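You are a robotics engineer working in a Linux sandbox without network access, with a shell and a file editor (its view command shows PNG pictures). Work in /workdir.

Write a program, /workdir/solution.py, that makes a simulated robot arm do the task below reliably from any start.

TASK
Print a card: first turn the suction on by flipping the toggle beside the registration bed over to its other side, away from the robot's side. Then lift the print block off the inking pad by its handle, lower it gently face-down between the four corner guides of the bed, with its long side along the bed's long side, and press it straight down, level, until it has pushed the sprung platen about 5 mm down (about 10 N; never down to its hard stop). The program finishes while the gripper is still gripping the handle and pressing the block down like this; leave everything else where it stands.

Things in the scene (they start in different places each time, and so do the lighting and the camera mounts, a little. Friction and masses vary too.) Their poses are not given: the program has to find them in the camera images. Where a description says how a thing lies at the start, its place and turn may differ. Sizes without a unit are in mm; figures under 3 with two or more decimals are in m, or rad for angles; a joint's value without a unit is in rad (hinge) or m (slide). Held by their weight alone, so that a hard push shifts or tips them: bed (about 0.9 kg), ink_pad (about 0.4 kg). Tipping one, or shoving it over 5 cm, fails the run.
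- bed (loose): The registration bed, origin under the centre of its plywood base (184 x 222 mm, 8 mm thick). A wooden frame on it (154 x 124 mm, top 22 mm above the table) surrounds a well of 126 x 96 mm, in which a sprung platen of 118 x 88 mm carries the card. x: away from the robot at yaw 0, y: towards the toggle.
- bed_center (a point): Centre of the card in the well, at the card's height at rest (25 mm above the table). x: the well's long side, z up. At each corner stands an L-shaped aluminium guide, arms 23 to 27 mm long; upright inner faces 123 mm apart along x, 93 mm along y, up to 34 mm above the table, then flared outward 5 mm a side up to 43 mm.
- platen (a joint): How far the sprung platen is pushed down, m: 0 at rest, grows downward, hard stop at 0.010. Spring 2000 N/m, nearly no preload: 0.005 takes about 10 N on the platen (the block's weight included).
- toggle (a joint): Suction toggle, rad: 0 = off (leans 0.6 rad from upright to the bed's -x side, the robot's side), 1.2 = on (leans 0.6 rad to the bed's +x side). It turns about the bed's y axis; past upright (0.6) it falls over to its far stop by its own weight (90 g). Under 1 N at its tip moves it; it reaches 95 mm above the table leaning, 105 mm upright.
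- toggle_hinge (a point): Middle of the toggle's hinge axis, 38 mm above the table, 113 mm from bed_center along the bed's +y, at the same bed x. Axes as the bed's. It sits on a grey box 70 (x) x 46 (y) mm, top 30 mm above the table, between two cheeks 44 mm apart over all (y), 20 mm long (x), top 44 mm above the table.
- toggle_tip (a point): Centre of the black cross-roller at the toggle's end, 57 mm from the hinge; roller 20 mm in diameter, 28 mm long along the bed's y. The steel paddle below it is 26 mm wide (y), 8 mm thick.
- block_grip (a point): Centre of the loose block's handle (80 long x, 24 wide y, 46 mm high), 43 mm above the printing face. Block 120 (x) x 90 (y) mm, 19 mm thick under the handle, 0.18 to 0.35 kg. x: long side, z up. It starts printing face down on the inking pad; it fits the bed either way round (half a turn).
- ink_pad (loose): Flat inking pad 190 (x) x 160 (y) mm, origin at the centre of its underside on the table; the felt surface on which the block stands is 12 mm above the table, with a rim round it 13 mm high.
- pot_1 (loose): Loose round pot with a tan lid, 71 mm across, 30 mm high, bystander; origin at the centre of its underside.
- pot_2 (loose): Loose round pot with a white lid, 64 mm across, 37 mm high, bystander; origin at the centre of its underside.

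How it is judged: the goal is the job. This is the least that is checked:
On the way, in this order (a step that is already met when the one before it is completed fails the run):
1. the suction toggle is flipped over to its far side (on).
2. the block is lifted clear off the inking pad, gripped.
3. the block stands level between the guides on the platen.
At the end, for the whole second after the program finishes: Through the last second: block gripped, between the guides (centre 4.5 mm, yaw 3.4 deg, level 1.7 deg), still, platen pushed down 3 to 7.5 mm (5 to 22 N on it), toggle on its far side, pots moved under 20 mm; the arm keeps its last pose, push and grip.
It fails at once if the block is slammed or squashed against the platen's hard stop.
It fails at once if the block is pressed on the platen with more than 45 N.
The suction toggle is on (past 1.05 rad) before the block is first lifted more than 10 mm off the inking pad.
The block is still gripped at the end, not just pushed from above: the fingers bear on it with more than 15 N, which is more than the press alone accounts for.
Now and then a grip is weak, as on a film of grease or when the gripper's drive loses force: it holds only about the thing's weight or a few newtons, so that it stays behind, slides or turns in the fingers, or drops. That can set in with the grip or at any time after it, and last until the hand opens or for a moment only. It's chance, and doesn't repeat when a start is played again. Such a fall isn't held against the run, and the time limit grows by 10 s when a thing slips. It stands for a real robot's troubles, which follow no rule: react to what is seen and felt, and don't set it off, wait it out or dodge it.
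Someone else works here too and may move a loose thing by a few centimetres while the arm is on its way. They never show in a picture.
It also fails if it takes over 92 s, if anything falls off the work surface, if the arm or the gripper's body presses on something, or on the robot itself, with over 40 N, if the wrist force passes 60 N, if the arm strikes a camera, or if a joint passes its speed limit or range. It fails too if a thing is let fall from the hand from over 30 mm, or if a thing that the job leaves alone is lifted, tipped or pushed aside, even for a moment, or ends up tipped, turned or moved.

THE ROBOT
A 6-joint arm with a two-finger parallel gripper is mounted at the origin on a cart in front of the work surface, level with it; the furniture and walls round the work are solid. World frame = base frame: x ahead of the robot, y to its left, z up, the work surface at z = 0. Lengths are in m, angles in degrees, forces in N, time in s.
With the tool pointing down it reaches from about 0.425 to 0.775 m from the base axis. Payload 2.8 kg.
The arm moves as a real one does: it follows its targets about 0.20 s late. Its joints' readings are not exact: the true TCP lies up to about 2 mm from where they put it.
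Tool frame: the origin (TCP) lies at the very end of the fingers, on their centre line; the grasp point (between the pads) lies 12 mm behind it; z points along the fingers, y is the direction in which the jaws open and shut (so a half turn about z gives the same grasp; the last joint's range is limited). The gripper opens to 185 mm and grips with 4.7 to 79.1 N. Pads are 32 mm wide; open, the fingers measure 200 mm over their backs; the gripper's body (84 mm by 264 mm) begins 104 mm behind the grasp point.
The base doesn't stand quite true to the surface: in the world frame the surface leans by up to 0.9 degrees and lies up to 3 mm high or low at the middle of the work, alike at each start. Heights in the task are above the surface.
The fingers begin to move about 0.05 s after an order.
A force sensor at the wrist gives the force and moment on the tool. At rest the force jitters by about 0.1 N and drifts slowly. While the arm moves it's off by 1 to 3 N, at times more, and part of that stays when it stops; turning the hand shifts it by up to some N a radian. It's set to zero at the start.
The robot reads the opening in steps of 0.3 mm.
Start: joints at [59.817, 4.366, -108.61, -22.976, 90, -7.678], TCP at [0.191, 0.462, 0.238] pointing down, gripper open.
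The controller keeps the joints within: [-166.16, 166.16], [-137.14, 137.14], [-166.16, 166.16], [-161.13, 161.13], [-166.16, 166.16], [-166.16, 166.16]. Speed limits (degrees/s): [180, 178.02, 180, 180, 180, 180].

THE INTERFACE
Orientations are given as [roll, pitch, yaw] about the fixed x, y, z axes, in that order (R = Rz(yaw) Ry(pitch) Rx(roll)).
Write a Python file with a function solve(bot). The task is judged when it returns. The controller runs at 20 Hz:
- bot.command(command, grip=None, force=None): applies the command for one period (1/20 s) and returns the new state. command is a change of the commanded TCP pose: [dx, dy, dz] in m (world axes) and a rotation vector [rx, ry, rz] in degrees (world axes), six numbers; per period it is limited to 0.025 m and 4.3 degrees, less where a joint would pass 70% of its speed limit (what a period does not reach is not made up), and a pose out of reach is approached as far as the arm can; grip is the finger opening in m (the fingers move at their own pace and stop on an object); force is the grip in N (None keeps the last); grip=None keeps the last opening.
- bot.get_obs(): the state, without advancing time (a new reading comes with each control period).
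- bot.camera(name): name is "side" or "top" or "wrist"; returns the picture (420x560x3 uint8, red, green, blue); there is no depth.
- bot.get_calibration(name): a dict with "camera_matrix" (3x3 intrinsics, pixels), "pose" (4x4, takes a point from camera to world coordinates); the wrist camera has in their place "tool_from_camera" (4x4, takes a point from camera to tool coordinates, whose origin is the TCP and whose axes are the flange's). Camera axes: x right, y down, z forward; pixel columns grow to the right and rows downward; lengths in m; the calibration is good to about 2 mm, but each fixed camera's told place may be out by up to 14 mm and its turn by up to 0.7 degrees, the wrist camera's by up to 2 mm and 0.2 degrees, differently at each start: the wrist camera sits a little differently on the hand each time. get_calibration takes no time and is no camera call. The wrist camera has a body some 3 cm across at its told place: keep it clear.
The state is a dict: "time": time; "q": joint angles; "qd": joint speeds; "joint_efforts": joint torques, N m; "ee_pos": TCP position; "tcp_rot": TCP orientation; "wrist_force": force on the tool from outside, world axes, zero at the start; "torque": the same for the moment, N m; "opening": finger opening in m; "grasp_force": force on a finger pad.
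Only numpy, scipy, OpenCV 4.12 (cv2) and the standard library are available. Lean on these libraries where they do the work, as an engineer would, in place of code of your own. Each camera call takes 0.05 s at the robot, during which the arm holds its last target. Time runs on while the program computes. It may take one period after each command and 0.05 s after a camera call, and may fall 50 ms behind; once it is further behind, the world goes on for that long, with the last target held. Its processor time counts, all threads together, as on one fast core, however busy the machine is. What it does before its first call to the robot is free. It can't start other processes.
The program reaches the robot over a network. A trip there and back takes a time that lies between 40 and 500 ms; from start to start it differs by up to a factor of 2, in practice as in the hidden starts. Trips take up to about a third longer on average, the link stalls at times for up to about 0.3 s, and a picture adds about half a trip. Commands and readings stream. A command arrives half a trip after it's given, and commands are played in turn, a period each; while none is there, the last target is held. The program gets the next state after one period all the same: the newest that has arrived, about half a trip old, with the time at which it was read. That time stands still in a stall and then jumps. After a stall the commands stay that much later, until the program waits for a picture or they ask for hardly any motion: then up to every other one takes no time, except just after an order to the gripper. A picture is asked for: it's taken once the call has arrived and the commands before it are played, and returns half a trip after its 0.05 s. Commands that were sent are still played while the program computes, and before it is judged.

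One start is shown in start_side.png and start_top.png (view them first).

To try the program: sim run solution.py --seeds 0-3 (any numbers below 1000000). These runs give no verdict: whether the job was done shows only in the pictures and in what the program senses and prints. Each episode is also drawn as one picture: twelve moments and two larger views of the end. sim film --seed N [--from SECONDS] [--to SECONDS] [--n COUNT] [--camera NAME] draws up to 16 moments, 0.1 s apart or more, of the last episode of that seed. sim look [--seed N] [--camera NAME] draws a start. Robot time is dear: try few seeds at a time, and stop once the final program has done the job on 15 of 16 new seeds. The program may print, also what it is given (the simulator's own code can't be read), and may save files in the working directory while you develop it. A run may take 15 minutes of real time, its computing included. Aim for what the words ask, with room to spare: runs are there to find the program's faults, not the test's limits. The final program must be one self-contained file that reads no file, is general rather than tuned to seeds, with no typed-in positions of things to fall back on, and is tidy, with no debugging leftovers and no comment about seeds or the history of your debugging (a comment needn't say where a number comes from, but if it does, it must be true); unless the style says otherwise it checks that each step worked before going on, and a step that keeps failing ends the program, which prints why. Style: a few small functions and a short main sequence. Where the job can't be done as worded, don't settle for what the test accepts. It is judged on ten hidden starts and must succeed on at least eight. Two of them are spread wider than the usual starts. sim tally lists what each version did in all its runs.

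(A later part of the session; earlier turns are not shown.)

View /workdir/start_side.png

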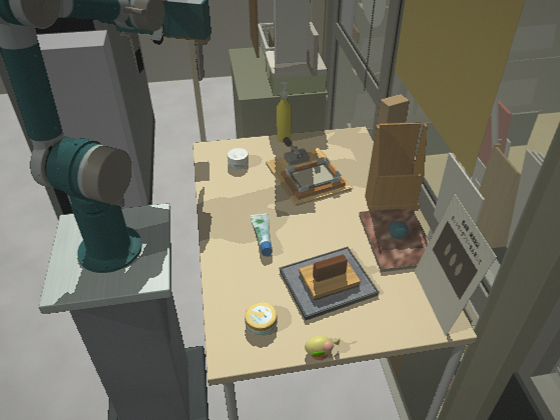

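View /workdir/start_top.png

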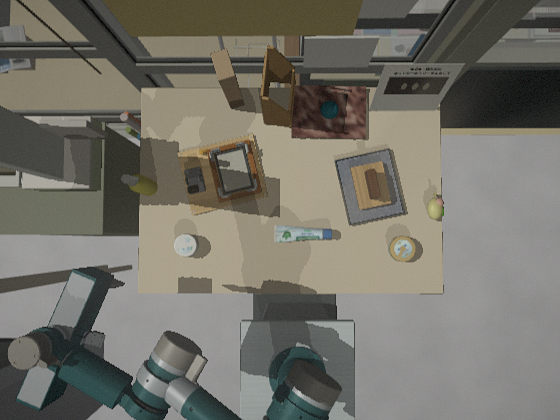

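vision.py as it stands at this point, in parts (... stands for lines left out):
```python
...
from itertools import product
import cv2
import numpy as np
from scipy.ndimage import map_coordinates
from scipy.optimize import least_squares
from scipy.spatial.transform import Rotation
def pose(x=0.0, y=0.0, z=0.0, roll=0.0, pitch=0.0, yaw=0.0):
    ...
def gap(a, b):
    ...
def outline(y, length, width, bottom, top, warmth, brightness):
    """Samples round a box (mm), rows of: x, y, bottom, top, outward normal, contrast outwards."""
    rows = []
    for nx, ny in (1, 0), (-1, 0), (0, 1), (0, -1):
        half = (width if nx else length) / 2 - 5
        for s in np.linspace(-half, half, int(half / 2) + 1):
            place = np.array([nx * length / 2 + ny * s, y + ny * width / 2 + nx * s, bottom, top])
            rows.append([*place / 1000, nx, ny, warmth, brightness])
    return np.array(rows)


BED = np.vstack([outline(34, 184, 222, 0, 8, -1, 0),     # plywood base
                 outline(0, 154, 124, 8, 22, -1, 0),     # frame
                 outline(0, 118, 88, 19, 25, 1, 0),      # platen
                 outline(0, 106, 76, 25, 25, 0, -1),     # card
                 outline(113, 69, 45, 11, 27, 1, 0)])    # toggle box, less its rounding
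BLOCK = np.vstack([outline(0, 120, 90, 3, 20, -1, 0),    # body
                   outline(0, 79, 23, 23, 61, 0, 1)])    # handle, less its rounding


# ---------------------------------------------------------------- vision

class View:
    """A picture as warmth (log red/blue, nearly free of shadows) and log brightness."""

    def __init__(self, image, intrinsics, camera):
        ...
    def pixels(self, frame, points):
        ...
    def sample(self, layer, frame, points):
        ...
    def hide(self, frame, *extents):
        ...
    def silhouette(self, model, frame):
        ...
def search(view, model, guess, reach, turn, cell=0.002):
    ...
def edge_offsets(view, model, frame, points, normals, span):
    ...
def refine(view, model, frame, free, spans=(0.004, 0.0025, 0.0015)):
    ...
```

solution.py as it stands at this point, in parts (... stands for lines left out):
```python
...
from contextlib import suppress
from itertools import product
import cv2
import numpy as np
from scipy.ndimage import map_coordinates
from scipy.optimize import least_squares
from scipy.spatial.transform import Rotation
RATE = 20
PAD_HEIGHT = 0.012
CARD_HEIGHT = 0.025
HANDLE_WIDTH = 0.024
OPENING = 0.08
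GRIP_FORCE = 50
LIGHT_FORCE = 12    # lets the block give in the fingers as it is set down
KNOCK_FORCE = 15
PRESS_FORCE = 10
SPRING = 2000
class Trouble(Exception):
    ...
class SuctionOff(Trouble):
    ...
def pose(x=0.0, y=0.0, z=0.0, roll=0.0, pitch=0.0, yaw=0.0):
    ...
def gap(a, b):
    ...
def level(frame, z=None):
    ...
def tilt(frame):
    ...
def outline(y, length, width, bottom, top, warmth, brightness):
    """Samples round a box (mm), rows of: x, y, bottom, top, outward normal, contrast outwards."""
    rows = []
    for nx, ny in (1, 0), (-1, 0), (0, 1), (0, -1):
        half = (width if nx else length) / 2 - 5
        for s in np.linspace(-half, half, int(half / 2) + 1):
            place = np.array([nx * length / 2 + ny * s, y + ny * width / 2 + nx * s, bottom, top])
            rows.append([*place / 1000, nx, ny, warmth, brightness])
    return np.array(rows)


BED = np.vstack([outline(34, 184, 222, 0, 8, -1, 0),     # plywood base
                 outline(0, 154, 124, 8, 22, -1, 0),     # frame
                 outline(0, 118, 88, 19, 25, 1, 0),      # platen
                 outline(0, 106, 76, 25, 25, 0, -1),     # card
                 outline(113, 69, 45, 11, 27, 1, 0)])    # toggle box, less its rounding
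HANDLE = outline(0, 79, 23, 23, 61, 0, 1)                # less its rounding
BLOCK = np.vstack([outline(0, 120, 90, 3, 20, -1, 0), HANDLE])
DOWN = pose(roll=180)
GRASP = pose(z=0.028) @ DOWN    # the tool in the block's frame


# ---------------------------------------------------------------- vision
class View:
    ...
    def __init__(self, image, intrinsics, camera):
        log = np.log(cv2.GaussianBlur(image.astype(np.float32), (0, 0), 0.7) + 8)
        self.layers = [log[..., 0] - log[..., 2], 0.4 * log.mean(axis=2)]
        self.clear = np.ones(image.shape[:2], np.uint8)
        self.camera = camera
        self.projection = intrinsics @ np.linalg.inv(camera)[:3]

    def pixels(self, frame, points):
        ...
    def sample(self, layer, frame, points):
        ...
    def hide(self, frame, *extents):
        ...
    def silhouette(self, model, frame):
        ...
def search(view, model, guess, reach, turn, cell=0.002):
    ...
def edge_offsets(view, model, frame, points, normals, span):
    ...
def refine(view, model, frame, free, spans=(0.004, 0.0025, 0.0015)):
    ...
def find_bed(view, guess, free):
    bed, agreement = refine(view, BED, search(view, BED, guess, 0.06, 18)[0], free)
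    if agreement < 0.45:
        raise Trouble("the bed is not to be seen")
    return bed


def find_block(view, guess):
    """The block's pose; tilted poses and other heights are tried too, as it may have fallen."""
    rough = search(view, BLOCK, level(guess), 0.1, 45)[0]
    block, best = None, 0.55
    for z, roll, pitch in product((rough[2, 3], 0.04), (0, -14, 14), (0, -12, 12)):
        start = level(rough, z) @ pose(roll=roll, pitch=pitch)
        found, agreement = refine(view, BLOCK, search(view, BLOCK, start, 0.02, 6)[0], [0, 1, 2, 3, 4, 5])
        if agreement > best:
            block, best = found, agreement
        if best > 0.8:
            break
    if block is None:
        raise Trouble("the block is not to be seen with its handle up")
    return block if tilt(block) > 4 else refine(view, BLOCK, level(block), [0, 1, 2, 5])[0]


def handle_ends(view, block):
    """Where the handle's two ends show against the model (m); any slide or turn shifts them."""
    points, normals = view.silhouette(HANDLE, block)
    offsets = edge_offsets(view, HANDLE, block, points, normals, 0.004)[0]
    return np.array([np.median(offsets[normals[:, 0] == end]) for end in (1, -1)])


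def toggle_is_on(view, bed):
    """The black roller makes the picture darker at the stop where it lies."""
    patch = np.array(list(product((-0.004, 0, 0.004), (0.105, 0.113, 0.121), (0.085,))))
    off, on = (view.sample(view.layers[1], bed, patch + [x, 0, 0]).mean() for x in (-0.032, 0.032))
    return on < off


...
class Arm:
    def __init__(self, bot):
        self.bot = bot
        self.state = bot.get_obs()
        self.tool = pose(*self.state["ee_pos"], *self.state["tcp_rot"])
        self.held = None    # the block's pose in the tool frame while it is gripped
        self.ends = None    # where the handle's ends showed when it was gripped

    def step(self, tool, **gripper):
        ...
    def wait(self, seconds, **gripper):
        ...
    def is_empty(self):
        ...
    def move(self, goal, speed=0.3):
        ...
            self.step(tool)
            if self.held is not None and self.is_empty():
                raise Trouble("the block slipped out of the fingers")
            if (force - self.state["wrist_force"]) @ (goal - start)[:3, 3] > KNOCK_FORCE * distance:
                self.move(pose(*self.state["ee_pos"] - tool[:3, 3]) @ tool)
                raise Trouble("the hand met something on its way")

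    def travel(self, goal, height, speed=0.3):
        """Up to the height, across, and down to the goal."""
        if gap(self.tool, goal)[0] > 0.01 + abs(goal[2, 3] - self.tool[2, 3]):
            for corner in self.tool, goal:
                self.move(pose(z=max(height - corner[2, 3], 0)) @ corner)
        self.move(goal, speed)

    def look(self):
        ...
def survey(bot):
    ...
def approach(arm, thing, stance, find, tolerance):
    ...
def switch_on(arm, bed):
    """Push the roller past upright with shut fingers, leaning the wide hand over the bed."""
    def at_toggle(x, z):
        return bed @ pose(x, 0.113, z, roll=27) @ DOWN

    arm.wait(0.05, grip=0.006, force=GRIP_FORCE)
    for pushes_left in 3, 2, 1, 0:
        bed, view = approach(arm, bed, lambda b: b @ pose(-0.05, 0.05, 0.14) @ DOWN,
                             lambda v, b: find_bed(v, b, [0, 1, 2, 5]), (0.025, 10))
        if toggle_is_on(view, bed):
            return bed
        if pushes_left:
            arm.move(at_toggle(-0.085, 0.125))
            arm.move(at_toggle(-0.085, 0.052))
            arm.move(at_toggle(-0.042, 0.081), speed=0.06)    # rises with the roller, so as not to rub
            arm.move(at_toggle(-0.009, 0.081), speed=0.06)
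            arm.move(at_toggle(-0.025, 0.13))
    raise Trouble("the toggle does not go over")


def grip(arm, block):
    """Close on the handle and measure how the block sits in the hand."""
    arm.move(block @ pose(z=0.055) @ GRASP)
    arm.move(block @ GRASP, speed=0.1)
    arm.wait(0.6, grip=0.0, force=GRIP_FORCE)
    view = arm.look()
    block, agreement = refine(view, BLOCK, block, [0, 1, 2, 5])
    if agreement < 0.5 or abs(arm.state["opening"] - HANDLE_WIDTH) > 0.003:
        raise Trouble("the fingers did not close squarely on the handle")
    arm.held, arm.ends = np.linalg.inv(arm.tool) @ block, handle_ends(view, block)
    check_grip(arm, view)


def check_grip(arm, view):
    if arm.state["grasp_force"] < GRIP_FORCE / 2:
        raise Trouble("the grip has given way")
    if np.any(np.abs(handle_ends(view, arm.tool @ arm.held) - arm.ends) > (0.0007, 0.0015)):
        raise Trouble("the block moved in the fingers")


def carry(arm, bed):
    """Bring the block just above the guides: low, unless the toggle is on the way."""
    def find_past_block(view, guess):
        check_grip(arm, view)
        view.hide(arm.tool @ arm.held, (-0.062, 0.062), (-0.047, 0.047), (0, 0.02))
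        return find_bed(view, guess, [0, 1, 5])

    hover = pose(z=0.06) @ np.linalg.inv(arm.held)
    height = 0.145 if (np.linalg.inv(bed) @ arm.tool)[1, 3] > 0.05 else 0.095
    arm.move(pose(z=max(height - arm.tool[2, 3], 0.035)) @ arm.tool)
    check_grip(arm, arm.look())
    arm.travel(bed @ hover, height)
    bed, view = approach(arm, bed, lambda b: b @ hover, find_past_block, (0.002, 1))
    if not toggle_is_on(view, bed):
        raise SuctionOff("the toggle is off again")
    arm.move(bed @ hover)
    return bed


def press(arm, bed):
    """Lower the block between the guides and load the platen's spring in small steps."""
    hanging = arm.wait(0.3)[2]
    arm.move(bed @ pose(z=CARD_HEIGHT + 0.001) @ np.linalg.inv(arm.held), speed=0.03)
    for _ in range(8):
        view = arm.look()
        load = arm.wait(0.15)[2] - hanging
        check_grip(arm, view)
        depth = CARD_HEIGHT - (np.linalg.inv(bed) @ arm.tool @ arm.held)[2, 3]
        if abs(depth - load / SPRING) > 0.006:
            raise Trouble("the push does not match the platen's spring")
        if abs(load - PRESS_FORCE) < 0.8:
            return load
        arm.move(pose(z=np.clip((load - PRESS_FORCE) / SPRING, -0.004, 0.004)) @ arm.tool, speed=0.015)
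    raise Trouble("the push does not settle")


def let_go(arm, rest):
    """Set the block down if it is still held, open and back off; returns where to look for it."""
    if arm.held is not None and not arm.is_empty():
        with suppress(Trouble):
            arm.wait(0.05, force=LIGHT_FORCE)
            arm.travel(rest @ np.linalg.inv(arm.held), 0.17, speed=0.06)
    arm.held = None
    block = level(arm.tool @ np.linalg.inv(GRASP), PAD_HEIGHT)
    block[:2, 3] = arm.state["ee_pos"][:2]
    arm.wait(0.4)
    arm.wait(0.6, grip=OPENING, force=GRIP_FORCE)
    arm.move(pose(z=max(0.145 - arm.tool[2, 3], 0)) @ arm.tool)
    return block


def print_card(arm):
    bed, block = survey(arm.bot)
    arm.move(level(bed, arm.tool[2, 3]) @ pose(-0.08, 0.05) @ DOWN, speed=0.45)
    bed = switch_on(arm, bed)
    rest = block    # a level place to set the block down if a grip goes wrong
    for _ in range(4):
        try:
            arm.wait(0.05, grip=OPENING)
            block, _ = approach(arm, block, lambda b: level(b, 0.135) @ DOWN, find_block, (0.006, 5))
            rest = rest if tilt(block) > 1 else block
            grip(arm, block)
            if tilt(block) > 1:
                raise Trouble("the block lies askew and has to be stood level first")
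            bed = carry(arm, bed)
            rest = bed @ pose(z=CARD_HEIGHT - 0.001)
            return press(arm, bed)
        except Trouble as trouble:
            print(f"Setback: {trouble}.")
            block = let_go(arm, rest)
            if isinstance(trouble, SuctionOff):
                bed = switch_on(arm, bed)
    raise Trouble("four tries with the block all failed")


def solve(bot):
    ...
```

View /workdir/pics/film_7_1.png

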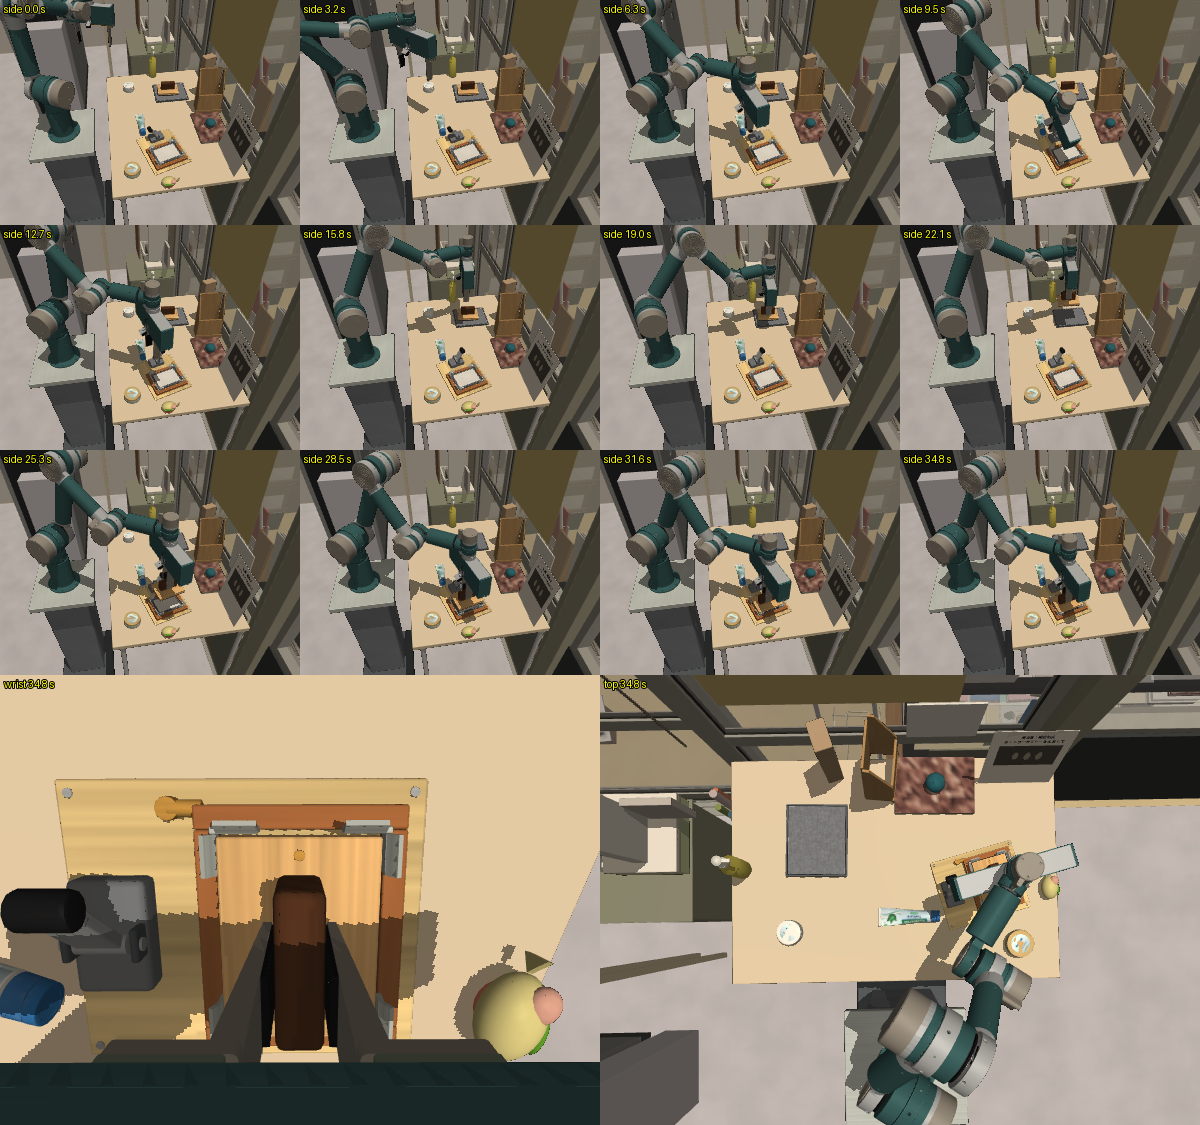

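```bash
cd /workdir; cat > t6.py <<'E'
from solution import *
import pickle,sys
np.set_printoptions(precision=2,suppress=True,linewidth=200)
for f in sys.argv[1:]:
    D=pickle.load(open(f,'rb'));w=D['cal']['wrist']
    for n,im,o in D['shots']:
        if o['grasp_force']>3:
            T=pose(*o['ee_pos'],*o['tcp_rot']);v=View(im,w['camera_matrix'],T@w['tool_from_camera'])
            xs=np.linspace(.043,.057,57)
            g=np.array(list(product(xs,np.linspace(-.002,.002,7),[.02]))).reshape(57,7,3)
            p=v.sample(v.layers[0],T@np.linalg.inv(pose(z=.03)@DOWN),g).mean(1)
            wt=np.clip(p-(np.percentile(p,20)+p.max())/2,0,None)
            print(o['time'],(wt@xs/wt.sum()*1000).round(2),p[::4])
    L=D['log'];last=99
    for o in L[-150:]:
        z=o['ee_pos'][2]*1000
        if z<76 and abs(z-last)>.5:print(o['time'],o['ee_pos']*1000,o['wrist_force']);last=z
E
python3 t6.py data/r_393534.pkl data/r_383353.pkl
```

```text
19.0583 50.08 [0.51 0.51 0.51 0.51 0.58 0.71 0.76 0.78 0.77 0.72 0.59 0.52 0.51 0.51 0.51]
20.625 50.09 [0.51 0.51 0.51 0.52 0.59 0.71 0.77 0.78 0.78 0.72 0.6  0.52 0.51 0.51 0.51]
23.8083 50.07 [0.5  0.51 0.51 0.52 0.59 0.7  0.77 0.78 0.77 0.72 0.59 0.52 0.51 0.51 0.51]
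27.3917 50.06 [0.5  0.51 0.51 0.52 0.59 0.7  0.76 0.77 0.76 0.72 0.6  0.52 0.51 0.51 0.51]
29.0083 50.0 [0.5  0.51 0.51 0.52 0.59 0.7  0.77 0.77 0.76 0.71 0.59 0.52 0.51 0.51 0.51]
25.6833 [526.64 167.51  75.16] [ 3.94 -5.53 -1.83]
25.7333 [526.65 167.53  73.73] [ 3.92 -5.4  -1.5 ]
25.7917 [526.65 167.51  72.04] [ 4.27 -5.54 -1.97]
25.825 [526.65 167.5   71.06] [ 4.18 -5.69 -1.91]
25.875 [526.64 167.51  69.61] [ 4.28 -5.57 -1.82]
25.925 [526.64 167.49  68.2 ] [ 4.37 -5.64 -1.83]
25.9833 [526.63 167.48  66.58] [ 4.22 -5.46 -1.62]
26.0417 [526.63 167.5   65.03] [ 4.23 -5.88 -1.75]
26.0833 [526.63 167.51  63.97] [ 4.17 -5.7  -1.59]
26.1083 [526.62 167.5   63.35] [ 4.64 -5.86 -1.65]
26.175 [526.64 167.51  61.82] [ 4.38 -5.57 -2.19]
26.225 [526.61 167.48  60.72] [ 4.2  -5.66 -1.91]
26.2833 [526.61 167.5   59.61] [ 4.23 -5.39 -2.02]
26.3167 [526.62 167.49  59.02] [ 4.31 -5.76 -2.11]
26.3833 [526.62 167.49  57.99] [ 4.21 -5.99 -2.02]
26.4833 [526.71 167.52  56.96] [ 3.47 -6.64  0.44]
26.5833 [526.79 167.58  56.39] [ 2.78 -6.83  1.31]
27.4583 [526.83 167.61  55.84] [ 3.67 -7.76  2.25]
28.0083 [526.81 167.62  55.15] [ 3.63 -8.43  3.95]
28.1167 [526.82 167.61  54.1 ] [ 2.69 -8.6   5.98]
28.2083 [526.79 167.62  53.49] [ 2.08 -8.63  6.94]
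20.275 49.72 [0.61 0.61 0.61 0.61 0.67 0.75 0.78 0.79 0.77 0.7  0.63 0.6  0.6  0.6  0.6 ]
22.0833 49.81 [0.61 0.61 0.61 0.62 0.67 0.75 0.79 0.79 0.78 0.71 0.64 0.61 0.61 0.6  0.6 ]
26.625 49.78 [0.62 0.62 0.62 0.63 0.68 0.75 0.79 0.79 0.78 0.72 0.64 0.62 0.61 0.61 0.61]
30.125 49.74 [0.62 0.62 0.62 0.63 0.68 0.76 0.8  0.81 0.78 0.72 0.64 0.62 0.61 0.61 0.61]
31.75 49.8 [0.62 0.62 0.62 0.63 0.68 0.76 0.8  0.81 0.79 0.73 0.65 0.62 0.62 0.62 0.61]
33.15 49.8 [0.62 0.62 0.62 0.63 0.68 0.76 0.8  0.81 0.79 0.73 0.64 0.62 0.62 0.61 0.61]
28.4833 [ 482.61 -238.58   75.86] [-2.9  -0.63 -1.92]
28.5333 [ 482.62 -238.57   74.4 ] [-2.92 -0.63 -1.75]
28.5833 [ 482.58 -238.56   72.93] [-2.91 -0.82 -2.09]
28.6333 [ 482.59 -238.55   71.53] [-3.21 -0.8  -2.21]
28.675 [ 482.6  -238.54   70.37] [-3.11 -0.71 -2.14]
28.7333 [ 482.61 -238.59   68.79] [-3.26 -0.54 -2.07]
28.7833 [ 482.6  -238.55   67.4 ] [-2.67 -0.48 -1.79]
28.8333 [ 482.59 -238.56   66.06] [-2.99 -0.39 -2.15]
28.8833 [ 482.61 -238.53   64.78] [-2.91 -0.77 -1.8 ]
28.925 [ 482.59 -238.55   63.75] [-3.23 -0.55 -2.  ]
28.9833 [ 482.58 -238.55   62.37] [-3.05 -0.52 -2.07]
29.025 [ 482.58 -238.55   61.48] [-2.86 -0.46 -2.04]
29.075 [ 482.57 -238.52   60.42] [-2.96 -0.66 -2.09]
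29.1333 [ 482.59 -238.52   59.41] [-2.88 -0.38 -2.15]
29.1833 [ 482.53 -238.57   58.61] [-3.28 -0.48 -2.02]
29.225 [ 482.56 -238.44   58.02] [-3.42 -0.35 -2.31]
29.275 [ 482.63 -238.36   57.44] [-3.21 -0.5  -2.11]
29.3333 [ 482.66 -238.3    56.92] [-3.23 -0.82 -2.2 ]
29.475 [ 482.74 -238.28   56.33] [-3.22 -0.53 -2.15]
30.7917 [ 482.98 -238.42   55.38] [-3.29 -0.71 -0.05]
30.8917 [ 482.97 -238.43   54.31] [-3.98 -0.02  2.02]
30.9417 [ 482.98 -238.44   53.75] [-4.18  0.06  2.47]
31.0333 [ 482.98 -238.44   52.98] [-4.76  0.33  4.09]
31.2833 [ 482.97 -238.41   52.46] [-4.84  0.29  5.2 ]
32.4 [ 482.98 -238.42   51.72] [-5.65  0.87  6.62]
```

```bash
cd /workdir; python3 - <<'E'
s=open('solution.py').read()
def rep(a,b):
    global s
    assert s.count(a)==1,a
    s=s.replace(a,b)
def between(a,b,new):
    global s
    i=s.index(a);j=s.index(b,i);s=s[:i]+new+s[j:]
between('def handle_ends','def toggle_is_on','''def pin_place(view, block):
    """Where along the block the brass pin ahead of the handle shows (m); a slip shifts it."""
    xs = np.linspace(0.043, 0.057, 57)
    strip = np.array(list(product(xs, np.linspace(-0.002, 0.002, 7), (0.02,))))
    warmth = view.sample(view.layers[0], block, strip).reshape(len(xs), -1).mean(axis=1)
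    return np.average(xs, weights=np.maximum(warmth - (np.percentile(warmth, 20) + warmth.max()) / 2, 1e-9))


''')
between('HANDLE = outline','DOWN =','''BLOCK = np.vstack([outline(0, 120, 90, 3, 20, -1, 0),    # body
                   outline(0, 79, 23, 23, 61, 0, 1)])    # handle, less its rounding
''')
rep("np.any(np.abs(handle_ends(view, arm.tool @ arm.held) - arm.ends) > (0.0007, 0.0015))","abs(pin_place(view, arm.tool @ arm.held) - arm.pin) > 0.0005")
rep("arm.held, arm.ends = np.linalg.inv(arm.tool) @ block, handle_ends(view, block)","arm.held, arm.pin = np.linalg.inv(arm.tool) @ block, pin_place(view, block)")
rep("self.ends = None    # where the handle's ends showed when it was gripped","self.pin = None     # where its pin showed when it was gripped")
between('    def travel','    def look','''    def rise(self, height):
        if self.tool[2, 3] < height - 0.003:
            self.move(pose(z=height - self.tool[2, 3]) @ self.tool)

    def travel(self, goal, height):
        """Up to the height, across, and down to the goal."""
        self.rise(height)
        self.move(pose(z=height - goal[2, 3]) @ goal)
        self.move(goal)

''')
rep("guess, 0.06, 18","guess, 0.09, 24")
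rep("level(guess), 0.1, 45)","level(guess), 0.13, 90, cell=0.003)")
between('        if pushes_left:','    raise Trouble("the toggle does','''        if pushes_left:
            arm.move(at_toggle(-0.085, 0.125))
            with suppress(Trouble):    # after a knock, back off and look again
                arm.move(at_toggle(-0.085, 0.052), speed=0.12)
                arm.move(at_toggle(-0.042, 0.081), speed=0.06)    # rises with the roller, so as not to rub
                arm.move(at_toggle(-0.009, 0.081), speed=0.06)
            arm.move(pose(-0.015) @ arm.tool)
            arm.rise(0.13)
''')
rep("    arm.move(pose(z=max(height - arm.tool[2, 3], 0.035)) @ arm.tool)\n","    arm.rise(height)\n")
rep("CARD_HEIGHT + 0.001","CARD_HEIGHT + 0.003")
rep('''        with suppress(Trouble):
            arm.wait(0.05, force=LIGHT_FORCE)
            arm.travel(rest @ np.linalg.inv(arm.held), 0.17, speed=0.06)
''','''        goal = rest @ np.linalg.inv(arm.held)
        with suppress(Trouble):    # it touched down early or slipped out
            if np.linalg.norm((goal - arm.tool)[:2, 3]) > 0.005:
                arm.travel(pose(z=0.045) @ goal, 0.17)
            arm.wait(0.05, force=LIGHT_FORCE)
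            arm.move(goal, speed=0.06)
''')
rep("    arm.move(pose(z=max(0.145 - arm.tool[2, 3], 0)) @ arm.tool)\n","    arm.rise(0.135)\n")
rep("rest = rest if tilt(block) > 1 else block\n            grip(arm, block)\n            if tilt(block) > 1:","askew = tilt(block) > 1\n            rest = rest if askew else block\n            grip(arm, block)\n            if askew:")
open('solution.py','w').write(s)
r=open('rec.py').read()
r=r[:r.index('_he=')]+'''_pp=pin_place
def pin_place(v,b):
    e=_pp(v,b);print('     pin %.2f'%(e*1000));return e
'''
open('rec.py','w').write(r)
E
cat solution.py rec.py > dev.py; sim run dev.py --seeds 7; sim run dev.py --seeds 11;  sim run dev.py --seeds 4
```

```text
seed 7: ran (32.72 s, 2.2 s of it while the program computed)
  peaks (forces smoothed over 0.04 s; joint_speed as a share of its limit): {'wrist_N': 8.34, 'joint_speed': 0.37}
  printed:
    t 0.2 [191.1 461.5 237.7] F [-0.  -0.1  0.1] M(Ncm) [0.  0.1 1. ] op 184.7 g 0 qd 0.1
    t 5.7 [ 492.8 -116.4  141. ] F [-0.4 -2.4 -0. ] M(Ncm) [-7.3  0.6 -1.7] op 5.9 g 0 qd 0.2
         find_bed [ 528.4 -176.4   -1.     0.     0.    -9.3] q 0.73 d 1.8 0.3
    t 12.2 [ 487.1 -118.9  138.8] F [-0.4 -2.3  0. ] M(Ncm) [-7.1  0.5 -2.4] op 5.9 g 0 qd 0.2
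         find_bed [ 528.7 -176.3   -0.8    0.     0.    -9.3] q 0.75 d 0.4 0.0
    t 15.5 [546.  236.9 135. ] F [ 0.  -1.9 -0.1] M(Ncm) [-6.4 -0.8 -1.1] op 79.9 g 0 qd 0.2
         find_block [547.4 236.8  13.8   0.2  -1.    9.9] q 0.98 d 2.5 1.4
         find_block [547.3 236.6  14.1   0.    0.    9.9] q 0.98 d 0.4 0.0
    t 18.7 [547.7 237.   42.7] F [-2.7 -2.7  6. ] M(Ncm) [-9.7 71.2  0.1] op 23.7 g 50 qd 0.2
         grip [546.9 237.4  14.    0.    0.   10. ] q 0.98 d 0.9 0.1
         pin 50.27
         pin 50.27
    t 20.5 [547.1 236.8 144.2] F [-0.2 -1.8 -2.2] M(Ncm) [-6.5  0.7 -1.6] op 23.7 g 50 qd 0.2
         pin 50.20
    t 24.5 [ 529.5 -177.    88.1] F [-0.5 -2.4 -2.1] M(Ncm) [-7.2  0.5 -1.8] op 23.7 g 50 qd 0.1
         pin 50.01
         find_bed [ 528.3 -175.4   -0.8    0.     0.    -9.3] q 0.66 d 3.2 0.0
    t 28.0 [ 528.9 -175.8   55.8] F [-0.4 -2.6 -1.9] M(Ncm) [-9.  -0.1 -2.5] op 23.7 g 50 qd 0.1
         pin 50.08
    t 29.6 [ 529.1 -175.9   52. ] F [-0.1 -0.6  3.4] M(Ncm) [20.5 13.4 -6.3] op 23.7 g 50 qd 0.1
         pin 49.88
    t 31.1 [ 529.1 -175.9   49.8] F [-1.   0.9  7.7] M(Ncm) [55.7 41.9 -5.1] op 23.7 g 50 qd 0.2
         pin 50.13
    Pressing the block with 9.8 N.
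    data/r_382655.pkl
seed 7 drawn, picture: /workdir/pics/film_8_7.png
1 run
seed 11: ran (34.02 s, 2.39 s of it while the program computed)
  peaks (forces smoothed over 0.04 s; joint_speed as a share of its limit): {'wrist_N': 8.46, 'joint_speed': 0.55}
  printed:
    t 0.2 [191.1 461.5 237.7] F [ 0.1 -0.   0. ] M(Ncm) [0.9 0.2 0.6] op 184.7 g 0 qd 0.1
    t 5.5 [427.2 235.9 141.3] F [-1.3  1.5  0.2] M(Ncm) [-2.7 -1.7  1.3] op 5.9 g 0 qd 0.3
         find_bed [476.3 172.7   0.2   0.    0.  -16.1] q 0.76 d 0.5 1.1
    t 12.0 [441.8 234.4 139.6] F [-1.2  1.5  0.2] M(Ncm) [-2.6 -1.   1.8] op 5.9 g 0 qd 0.2
         find_bed [476.8 173.    1.4   0.    0.  -16.2] q 0.79 d 1.3 0.0
    t 15.6 [ 501.  -186.1  135.2] F [-1.2  1.5  0.2] M(Ncm) [-2.2 -2.1  1.2] op 79.9 g 0 qd 0.1
         find_block [ 517.6 -184.6   14.2   -0.1   -0.8   -9.4] q 1.00 d 3.1 0.9
         find_block [ 517.5 -184.5   14.2    0.     0.    -9.4] q 1.00 d 0.1 0.0
    t 17.2 [ 517.6 -184.4  135. ] F [-1.4  1.3  0. ] M(Ncm) [-2.  -1.5  2. ] op 79.9 g 0 qd 0.2
         find_block [ 517.1 -184.3   14.4   -0.1    0.    -9.6] q 1.00 d 1.5 0.2
         find_block [ 517.1 -184.3   14.4    0.     0.    -9.6] q 1.00 d 0.1 0.0
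    t 20.5 [ 517.6 -184.1   42.9] F [-3.6  2.5  6.1] M(Ncm) [40.2 60.2  2.3] op 23.7 g 50 qd 0.2
         grip [ 516.5 -184.9   12.8    0.     0.    -9.7] q 0.96 d 1.8 0.1
         pin 50.60
         pin 50.60
    t 22.2 [ 517.1 -184.1   94.3] F [-1.3  1.5 -2.1] M(Ncm) [-2.2 -0.6  1.4] op 23.7 g 50 qd 0.2
         pin 50.62
    t 25.6 [478.  173.5  91.8] F [-1.3  1.4 -2.2] M(Ncm) [-0.6 -0.9  1.6] op 23.7 g 50 qd 0.1
         pin 50.62
         find_bed [476.5 173.7   1.4   0.    0.  -16.1] q 0.74 d 1.5 0.1
    t 29.1 [477.6 174.3  59.5] F [-1.5  1.6 -1.8] M(Ncm) [-2.7 -0.9  3.6] op 23.7 g 50 qd 0.2
         pin 50.62
    t 30.8 [477.6 174.3  55.6] F [-3.   0.7  1.5] M(Ncm) [-11.7  43.    6.7] op 23.7 g 50 qd 0.2
         pin 50.59
    t 32.4 [477.8 174.4  52.6] F [-5.3 -0.4  7.2] M(Ncm) [-20.9 113.8   8.3] op 23.7 g 50 qd 0.1
         pin 50.56
    Pressing the block with 9.4 N.
    data/r_360679.pkl
seed 11 drawn, picture: /workdir/pics/film_9_11.png
1 run
seed 4: ran (35.05 s, 2.44 s of it while the program computed)
  peaks (forces smoothed over 0.04 s; joint_speed as a share of its limit): {'wrist_N': 8.48, 'joint_speed': 0.43}
  printed:
    t 0.3 [191.1 461.5 237.7] F [ 0.1 -0.1 -0. ] M(Ncm) [0.6 0.2 0.6] op 184.7 g 0 qd 0.1
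    t 5.7 [532.  244.7 141.1] F [0.6 3.5 0.1] M(Ncm) [ 9.  -2.8 -4.1] op 5.9 g 0 qd 0.2
         find_bed [577.4 177.9  -1.9   0.    0.  -14.2] q 0.72 d 2.0 0.8
    t 12.4 [541.1 238.7 137.7] F [0.6 3.5 0.1] M(Ncm) [ 8.9 -2.3 -4.2] op 5.9 g 0 qd 0.2
         find_bed [577.7 178.4  -1.2   0.    0.  -14.2] q 0.74 d 0.9 0.0
    t 15.9 [ 537.1 -164.9  135.2] F [0.1 3.1 0.2] M(Ncm) [ 8.5 -0.8 -3.3] op 79.9 g 0 qd 0.3
         find_block [ 551.6 -171.9   11.6    0.    -0.5   -5.5] q 1.00 d 1.0 0.7
         find_block [ 551.5 -171.9   11.7    0.     0.    -5.5] q 1.00 d 0.1 0.0
    t 17.8 [ 551.4 -172.1  135. ] F [0.2 3.2 0.1] M(Ncm) [ 6.9 -1.6 -2.3] op 79.9 g 0 qd 0.1
         find_block [ 551.3 -171.9   11.6    0.1   -0.1   -5.5] q 1.00 d 1.2 0.1
         find_block [ 551.3 -171.9   11.7    0.     0.    -5.4] q 1.00 d 0.1 0.0
    t 21.1 [ 551.6 -172.    40.2] F [-2.5  4.1  6.1] M(Ncm) [47.7 72.2 -3.8] op 23.7 g 50 qd 0.1
         grip [ 550.5 -172.    10.9    0.     0.    -5.4] q 1.00 d 1.1 0.0
         pin 50.68
         pin 50.68
    t 22.9 [ 551.2 -171.7   94.3] F [-0.1  3.2 -3.3] M(Ncm) [ 6.8 -1.7 -2.2] op 23.7 g 50 qd 0.2
         pin 50.73
    t 26.3 [578.9 178.2  88.4] F [ 0.4  3.5 -3.2] M(Ncm) [ 9.4 -1.2 -3.4] op 23.7 g 50 qd 0.2
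         pin 50.74
         find_bed [577.  179.6  -1.2   0.    0.  -14.3] q 0.70 d 1.4 0.0
    t 29.9 [577.9 179.5  55.9] F [ 0.3  3.6 -3.2] M(Ncm) [ 8.9 -1.4 -3.6] op 23.7 g 50 qd 0.2
         pin 50.72
    t 31.6 [578.  179.5  52. ] F [-1.4  2.5  1.1] M(Ncm) [-1.8 48.8  1.1] op 23.7 g 50 qd 0.2
         pin 50.74
    t 33.3 [578.  179.5  49.3] F [-4.9  1.6  6.4] M(Ncm) [-19.4 137.9   1.7] op 23.7 g 50 qd 0.2
         pin 50.72
    Pressing the block with 9.7 N.
    data/r_387144.pkl
seed 4 drawn, picture: /workdir/pics/film_10_4.png
1 run
```

```bash
cd /workdir; python3 t6.py data/r_382655.pkl | head -7; python3 -c "
import pickle,cv2,numpy as np,glob
R=[]
for f in sorted(glob.glob('data/r_*')):
    S=[im[140:190,255:310] for n,im,o in pickle.load(open(f,'rb'))['shots'] if o['grasp_force']>3][:5]
    R.append(np.hstack(S))
cv2.imwrite('m1.png',cv2.resize(np.vstack(R),None,fx=4,fy=4,interpolation=0)[...,::-1])"
```

View /workdir/m1.png

```text
18.7 49.36 [0.53 0.51 0.51 0.53 0.61 0.65 0.65 0.64 0.64 0.59 0.53 0.51 0.5  0.5  0.49]
20.525 49.33 [0.54 0.52 0.51 0.55 0.62 0.66 0.66 0.66 0.65 0.61 0.54 0.52 0.51 0.51 0.49]
24.5167 49.12 [0.57 0.57 0.58 0.59 0.64 0.66 0.66 0.66 0.65 0.61 0.54 0.52 0.51 0.5  0.49]
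28.0333 49.23 [0.57 0.57 0.57 0.58 0.63 0.66 0.66 0.65 0.65 0.61 0.54 0.52 0.51 0.5  0.49]
29.6417 49.0 [0.57 0.57 0.57 0.59 0.64 0.66 0.65 0.65 0.64 0.59 0.53 0.51 0.51 0.5  0.49]
31.0583 49.27 [0.57 0.57 0.57 0.57 0.62 0.65 0.65 0.65 0.64 0.59 0.53 0.51 0.51 0.5  0.49]
26.3667 [ 528.73 -176.47   75.05] [-0.46 -2.12 -1.61]
```

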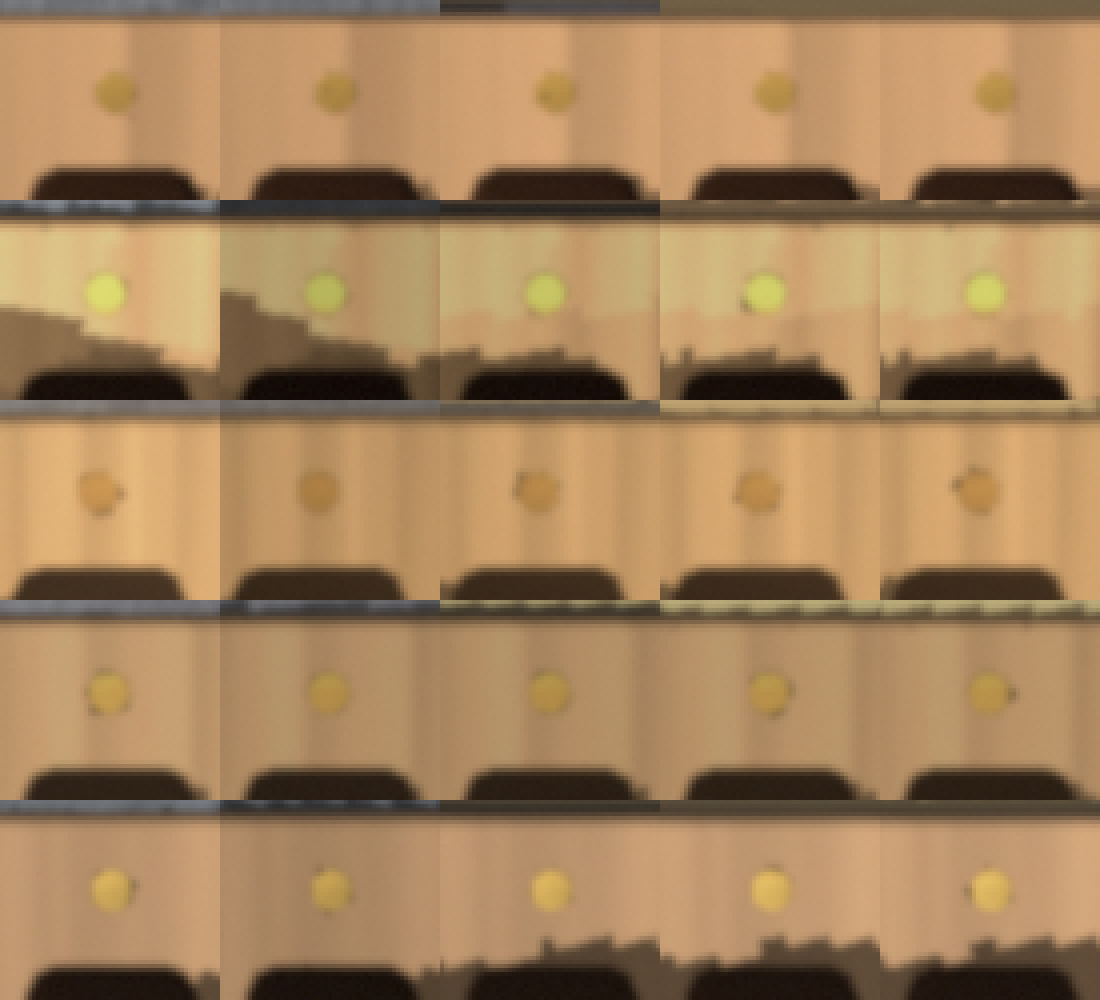

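```bash
cd /workdir; python3 - <<'E'
s=open('solution.py').read()
s=s.replace("        self.clear = np.ones","        self.yellowness = log[..., 1] - log[..., 2]\n        self.clear = np.ones")
s=s.replace("warmth = view.sample(view.layers[0], block","yellow = view.sample(view.yellowness, block").replace("np.maximum(warmth - (np.percentile(warmth, 20) + warmth.max())","np.maximum(yellow - (np.percentile(yellow, 20) + yellow.max())")
open('solution.py','w').write(s)
E
sed -i 's/v.layers\[0\]/v.yellowness/; s/z<76/z<0/' t6.py; python3 t6.py data/r_*
cat > f_drop.py <<'E'
# injected fault: fingers part for a moment when the block is DIST from the bed
_fb=find_bed;S={}
def find_bed(*a):
    S['bed']=_fb(*a);return S['bed']
def HOOK(r,k):
    o=r.b.get_obs()
    if 'n' not in S and 'bed' in S and o['grasp_force']>30 and np.linalg.norm(o['ee_pos'][:2]-S['bed'][:2,3])<DIST and o['ee_pos'][2]<ZMAX:
        S['n']=0;print('INJECT',o['time'])
    if 'n' in S:
        S['n']+=1
        if S['n']==1:return dict(grip=.027)
        if S['n']==LEN:return dict(grip=0.)
    return k
E
(cat solution.py rec.py f_drop.py; echo "DIST=.2;ZMAX=1;LEN=8") > dev_f.py; sim run dev_f.py --seeds 4 | awk '!/find_block/||NR%1==0' | cut -c1-130
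```

```text
20.5417 49.7 [0.32 0.32 0.32 0.33 0.4  0.51 0.57 0.58 0.54 0.45 0.35 0.33 0.33 0.32 0.32]
22.225 49.72 [0.32 0.32 0.32 0.33 0.41 0.52 0.57 0.58 0.55 0.46 0.36 0.33 0.32 0.33 0.32]
25.625 49.73 [0.32 0.32 0.32 0.33 0.4  0.51 0.57 0.58 0.55 0.46 0.36 0.32 0.32 0.32 0.33]
29.1167 49.73 [0.32 0.32 0.32 0.33 0.4  0.51 0.57 0.58 0.55 0.46 0.36 0.33 0.32 0.32 0.33]
30.8 49.7 [0.32 0.32 0.32 0.33 0.4  0.52 0.57 0.57 0.54 0.45 0.35 0.32 0.32 0.32 0.32]
32.35 49.65 [0.32 0.32 0.32 0.33 0.41 0.52 0.57 0.58 0.55 0.45 0.35 0.32 0.32 0.32 0.32]
18.7 49.58 [0.34 0.35 0.35 0.38 0.49 0.59 0.62 0.62 0.6  0.5  0.38 0.35 0.35 0.35 0.35]
20.525 49.59 [0.35 0.35 0.35 0.38 0.49 0.6  0.63 0.63 0.61 0.51 0.39 0.35 0.35 0.35 0.35]
24.5167 49.59 [0.35 0.35 0.35 0.38 0.49 0.6  0.63 0.63 0.61 0.51 0.39 0.35 0.35 0.35 0.35]
28.0333 49.61 [0.35 0.35 0.35 0.38 0.49 0.59 0.63 0.63 0.6  0.51 0.39 0.35 0.35 0.35 0.35]
29.6417 49.56 [0.34 0.35 0.35 0.38 0.49 0.59 0.63 0.63 0.6  0.51 0.39 0.35 0.35 0.35 0.35]
31.0583 49.58 [0.34 0.34 0.35 0.38 0.49 0.59 0.63 0.63 0.6  0.5  0.38 0.35 0.35 0.35 0.35]
20.275 49.75 [0.38 0.38 0.37 0.38 0.42 0.48 0.51 0.52 0.5  0.45 0.39 0.37 0.37 0.37 0.37]
22.0833 49.8 [0.38 0.38 0.38 0.38 0.42 0.48 0.51 0.52 0.51 0.46 0.4  0.37 0.37 0.37 0.37]
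26.625 49.84 [0.38 0.38 0.38 0.38 0.42 0.49 0.51 0.52 0.51 0.47 0.4  0.38 0.38 0.37 0.38]
30.125 49.8 [0.38 0.38 0.38 0.38 0.42 0.49 0.52 0.53 0.51 0.47 0.4  0.38 0.38 0.37 0.37]
31.75 49.78 [0.38 0.38 0.38 0.38 0.43 0.49 0.52 0.53 0.51 0.47 0.4  0.38 0.38 0.38 0.38]
33.15 49.8 [0.38 0.38 0.38 0.38 0.43 0.49 0.52 0.53 0.52 0.46 0.4  0.38 0.38 0.38 0.37]
21.1083 49.66 [0.31 0.32 0.31 0.34 0.45 0.56 0.6  0.61 0.58 0.49 0.36 0.32 0.31 0.31 0.31]
22.85 49.71 [0.32 0.32 0.32 0.34 0.44 0.56 0.6  0.61 0.59 0.49 0.36 0.32 0.31 0.31 0.31]
26.2833 49.71 [0.32 0.32 0.32 0.34 0.45 0.56 0.6  0.61 0.59 0.5  0.37 0.32 0.32 0.32 0.32]
29.8667 49.69 [0.32 0.32 0.32 0.34 0.45 0.57 0.61 0.61 0.59 0.5  0.36 0.32 0.32 0.32 0.32]
31.65 49.71 [0.32 0.32 0.32 0.34 0.45 0.56 0.61 0.62 0.59 0.5  0.36 0.32 0.32 0.32 0.32]
33.3083 49.69 [0.32 0.32 0.32 0.35 0.45 0.56 0.6  0.61 0.59 0.49 0.36 0.32 0.32 0.32 0.32]
19.0583 50.06 [0.28 0.28 0.28 0.29 0.37 0.5  0.57 0.58 0.57 0.52 0.38 0.29 0.28 0.28 0.28]
20.625 50.08 [0.28 0.29 0.28 0.29 0.37 0.5  0.57 0.58 0.58 0.52 0.38 0.3  0.29 0.29 0.28]
23.8083 50.06 [0.28 0.28 0.28 0.29 0.37 0.5  0.57 0.58 0.57 0.51 0.38 0.29 0.29 0.29 0.29]
27.3917 50.07 [0.28 0.28 0.28 0.29 0.37 0.5  0.57 0.58 0.57 0.52 0.39 0.3  0.28 0.28 0.28]
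29.0083 50.02 [0.28 0.28 0.28 0.29 0.37 0.5  0.57 0.58 0.57 0.51 0.38 0.29 0.29 0.29 0.28]
seed 4: ran (64.18 s, 3.99 s of it while the program computed)
  peaks (forces smoothed over 0.04 s; joint_speed as a share of its limit): {'wrist_N': 14.44, 'joint_speed': 0.45}
  printed:
    t 0.3 [191.1 461.5 237.7] F [ 0.1 -0.1 -0. ] M(Ncm) [0.6 0.2 0.6] op 184.7 g 0 qd 0.1
    t 5.7 [532.  244.7 141. ] F [ 0.4  3.8 -0.1] M(Ncm) [ 9.2 -1.9 -3.1] op 5.9 g 0 qd 0.3
         find_bed [577.4 178.1  -2.    0.    0.  -14.2] q 0.72 d 2.1 0.8
    t 12.3 [541.1 238.8 137.7] F [ 0.6  3.8 -0. ] M(Ncm) [ 9.2 -2.7 -3.2] op 5.9 g 0 qd 0.1
         find_bed [577.7 178.4  -1.4   0.    0.  -14.3] q 0.74 d 0.6 0.0
    t 15.8 [ 537.  -165.   135.1] F [0.  3.2 0.2] M(Ncm) [ 7.3 -0.9 -2.6] op 79.9 g 0 qd 0.2
         find_block [ 551.5 -172.    11.6    0.1   -0.5   -5.5] q 1.00 d 1.0 0.7
         find_block [ 551.5 -172.    11.7    0.     0.    -5.5] q 1.00 d 0.1 0.0
    t 17.5 [ 551.4 -172.2  135. ] F [-0.1  3.1  0.1] M(Ncm) [ 7.8 -0.1 -2.8] op 79.9 g 0 qd 0.1
         find_block [ 551.2 -171.9   11.7    0.1    0.1   -5.5] q 1.00 d 1.3 0.1
         find_block [ 551.2 -171.9   11.8    0.     0.    -5.5] q 1.00 d 0.1 0.0
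    t 20.9 [ 551.7 -171.9   40.3] F [-2.7  4.2  6.1] M(Ncm) [45.3 70.5 -3.7] op 23.7 g 50 qd 0.1
         grip [ 550.6 -171.9   10.9    0.     0.    -5.4] q 0.98 d 1.1 0.1
         pin 50.85
         pin 50.85
    t 22.7 [ 551.2 -171.7   94.3] F [-0.   3.3 -3.2] M(Ncm) [ 7.1 -0.9 -2.8] op 23.7 g 50 qd 0.2
         pin 50.89
    INJECT 24.0833
    t 26.1 [580.4 176.   90.1] F [-2.1 -4.1 12.1] M(Ncm) [-195.3  121.5   21.7] op 25.3 g 51 qd 0.2
         pin 52.59
    Setback: the block moved in the fingers.
    t 30.3 [579.3 180.8 133.1] F [ 0.4  3.4 -0. ] M(Ncm) [ 8.7 -2.5 -4.4] op 79.9 g 0 qd 0.1
         find_block [588.1 149.2  41.9 -11.3  -6.6 -12.7] q 0.54 d 30.3 13.2
         find_block [587.6 149.4  33.3 -15.9  -3.4 -12.4] q 0.62 d 21.6 18.5
         find_block [585.2 154.8  -5.6  -2.   10.3 -13. ] q 0.50 d 17.8 2.8
         find_block [587.4 149.6  31.1 -16.1  -1.9 -12.3] q 0.83 d 18.7 3.0
    t 32.3 [587.6 149.7 135.1] F [ 0.2  3.3 -0.2] M(Ncm) [ 7.4 -1.4 -3. ] op 79.9 g 0 qd 0.1
         find_block [588.9 150.   30.1  -5.5  -8.5 -13.5] q 0.66 d 1.7 10.3
         find_block [603.4 146.2  34.1  -7.7 -10.6 -13.2] q 0.65 d 3.1 8.0
         find_block [599.5 150.3  24.2   4.2  12.3 -13.3] q 0.44 d 6.0 4.8
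         find_block [587.7 149.   34.3 -16.4  -3.6 -13.1] q 0.73 d 3.6 4.3
         find_block [587.6 149.1  33.5 -16.4  -3.1 -12.9] q 0.70 d 5.1 9.3
         find_block [598.5 145.8  31.3 -16.   12.2 -17.2] q 0.56 d 2.3 2.3
         find_block [588.3 153.7  32.3  12.3   0.7 -15. ] q 0.55 d 1.1 3.3
         find_block [602.7 150.   32.9  12.4  -1.8 -14.7] q 0.55 d 2.6 9.7
         find_block [585.7 154.3  42.6  22.1  16.1  -9.6] q 0.56 d 9.9 8.9
         find_block [588.9 150.   30.1  -5.8  -8.6 -13.4] q 0.66 d 10.0 10.4
         find_block [602.4 147.6  29.7  -1.2  -4.4 -14.2] q 0.62 d 14.1 7.9
         find_block [599.1 148.1  35.4  -5.   12.8 -16. ] q 0.49 d 2.9 4.3
         find_block [587.8 148.9  34.9 -16.5  -4.2 -13.2] q 0.77 d 5.4 5.0
         find_block [587.9 148.9  34.9 -16.4  -4.3 -13.3] q 0.79 d 5.7 8.3
         find_block [599.  147.3  40.5 -14.9  12.8 -17.2] q 0.60 d 3.2 2.4
         find_block [588.3 153.7  32.3  12.2   0.7 -15. ] q 0.55 d 8.8 3.3
         find_block [603.  151.   45.3  26.4  -0.2 -14.9] q 0.63 d 3.7 17.0
         find_block [585.7 154.2  43.4  21.9  16.   -9.7] q 0.58 d 4.4 8.7
    t 36.0 [587.7 157.1  61.7] F [1.3 4.1 1. ] M(Ncm) [ 53.2 -30.2   2.1] op 24.0 g 49 qd 0.1
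         grip [586.7 148.9  32.6 -16.5  -4.2 -13. ] q 0.79 d 2.6 0.3
         pin 49.42
         pin 49.42
    Setback: the block lies askew and has to be stood level first.
    t 43.7 [ 552.3 -172.6  134.8] F [ 0.2  3.4 -0.1] M(Ncm) [ 9.1 -3.1 -3.1] op 79.9 g 0 qd 0.5
         find_block [ 537.8 -171.3   12.4   -0.1    1.7   -5.4] q 1.00 d 1.8 1.7
         find_block [ 538.  -171.2   11.7    0.     0.    -5.4] q 1.00 d 0.8 0.0
    t 45.4 [ 538.  -171.4  135.1] F [ 0.3  3.  -0. ] M(Ncm) [ 8.  -1.9 -2.6] op 79.9 g 0 qd 0.1
         find_block [ 538.1 -171.2   12.     0.1    0.9   -5.6] q 1.00 d 2.9 0.9
         find_block [ 538.2 -171.3   11.8    0.     0.    -5.6] q 1.00 d 0.3 0.0
    t 48.7 [ 538.5 -171.5   40.3] F [-2.6  4.2  5.9] M(Ncm) [47.8 72.2 -4.2] op 23.7 g 50 qd 0.1
         grip [ 537.9 -171.5   10.8    0.     0.    -5.5] q 1.00 d 1.1 0.1
         pin 50.71
         pin 50.71
    t 50.4 [ 538.1 -171.3   94.3] F [ 0.2  3.1 -3.6] M(Ncm) [ 8.6 -2.  -3.7] op 23.7 g 50 qd 0.1
         pin 50.71
    t 53.9 [578.6 178.3  88.4] F [ 0.4  3.3 -3.3] M(Ncm) [ 9.  -1.8 -3.1] op 23.7 g 50 qd 0.2
         pin 50.73
         find_bed [576.3 180.3  -1.4   0.    0.  -14.6] q 0.69 d 0.5 0.3
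    t 55.5 [576.6 180.1  87.2] F [ 0.4  3.5 -3.2] M(Ncm) [ 9.2 -2.2 -3.2] op 23.7 g 50 qd 0.1
         pin 50.73
         find_bed [577.1 180.4  -1.4   0.    0.  -14.6] q 0.67 d 1.9 0.1
    t 59.0 [577.9 180.6  56.8] F [ 0.4  3.3 -3.1] M(Ncm) [ 7.2 -1.2 -3.4] op 23.7 g 50 qd 0.1
         pin 50.68
    t 60.7 [577.9 180.6  52.8] F [-0.7  3.  -0.5] M(Ncm) [ 1.1 41.9  4.2] op 23.7 g 50 qd 0.2
         pin 50.72
    t 62.4 [578.1 180.6  49.6] F [-4.8  2.3  6.5] M(Ncm) [ -1.6 159.1   8.3] op 23.7 g 50 qd 0.1
         pin 50.67
    Pressing the block with 9.7 N.
    data/r_387144.pkl
seed 4 drawn, picture: /workdir/pics/film_11_4.png
1 run
```

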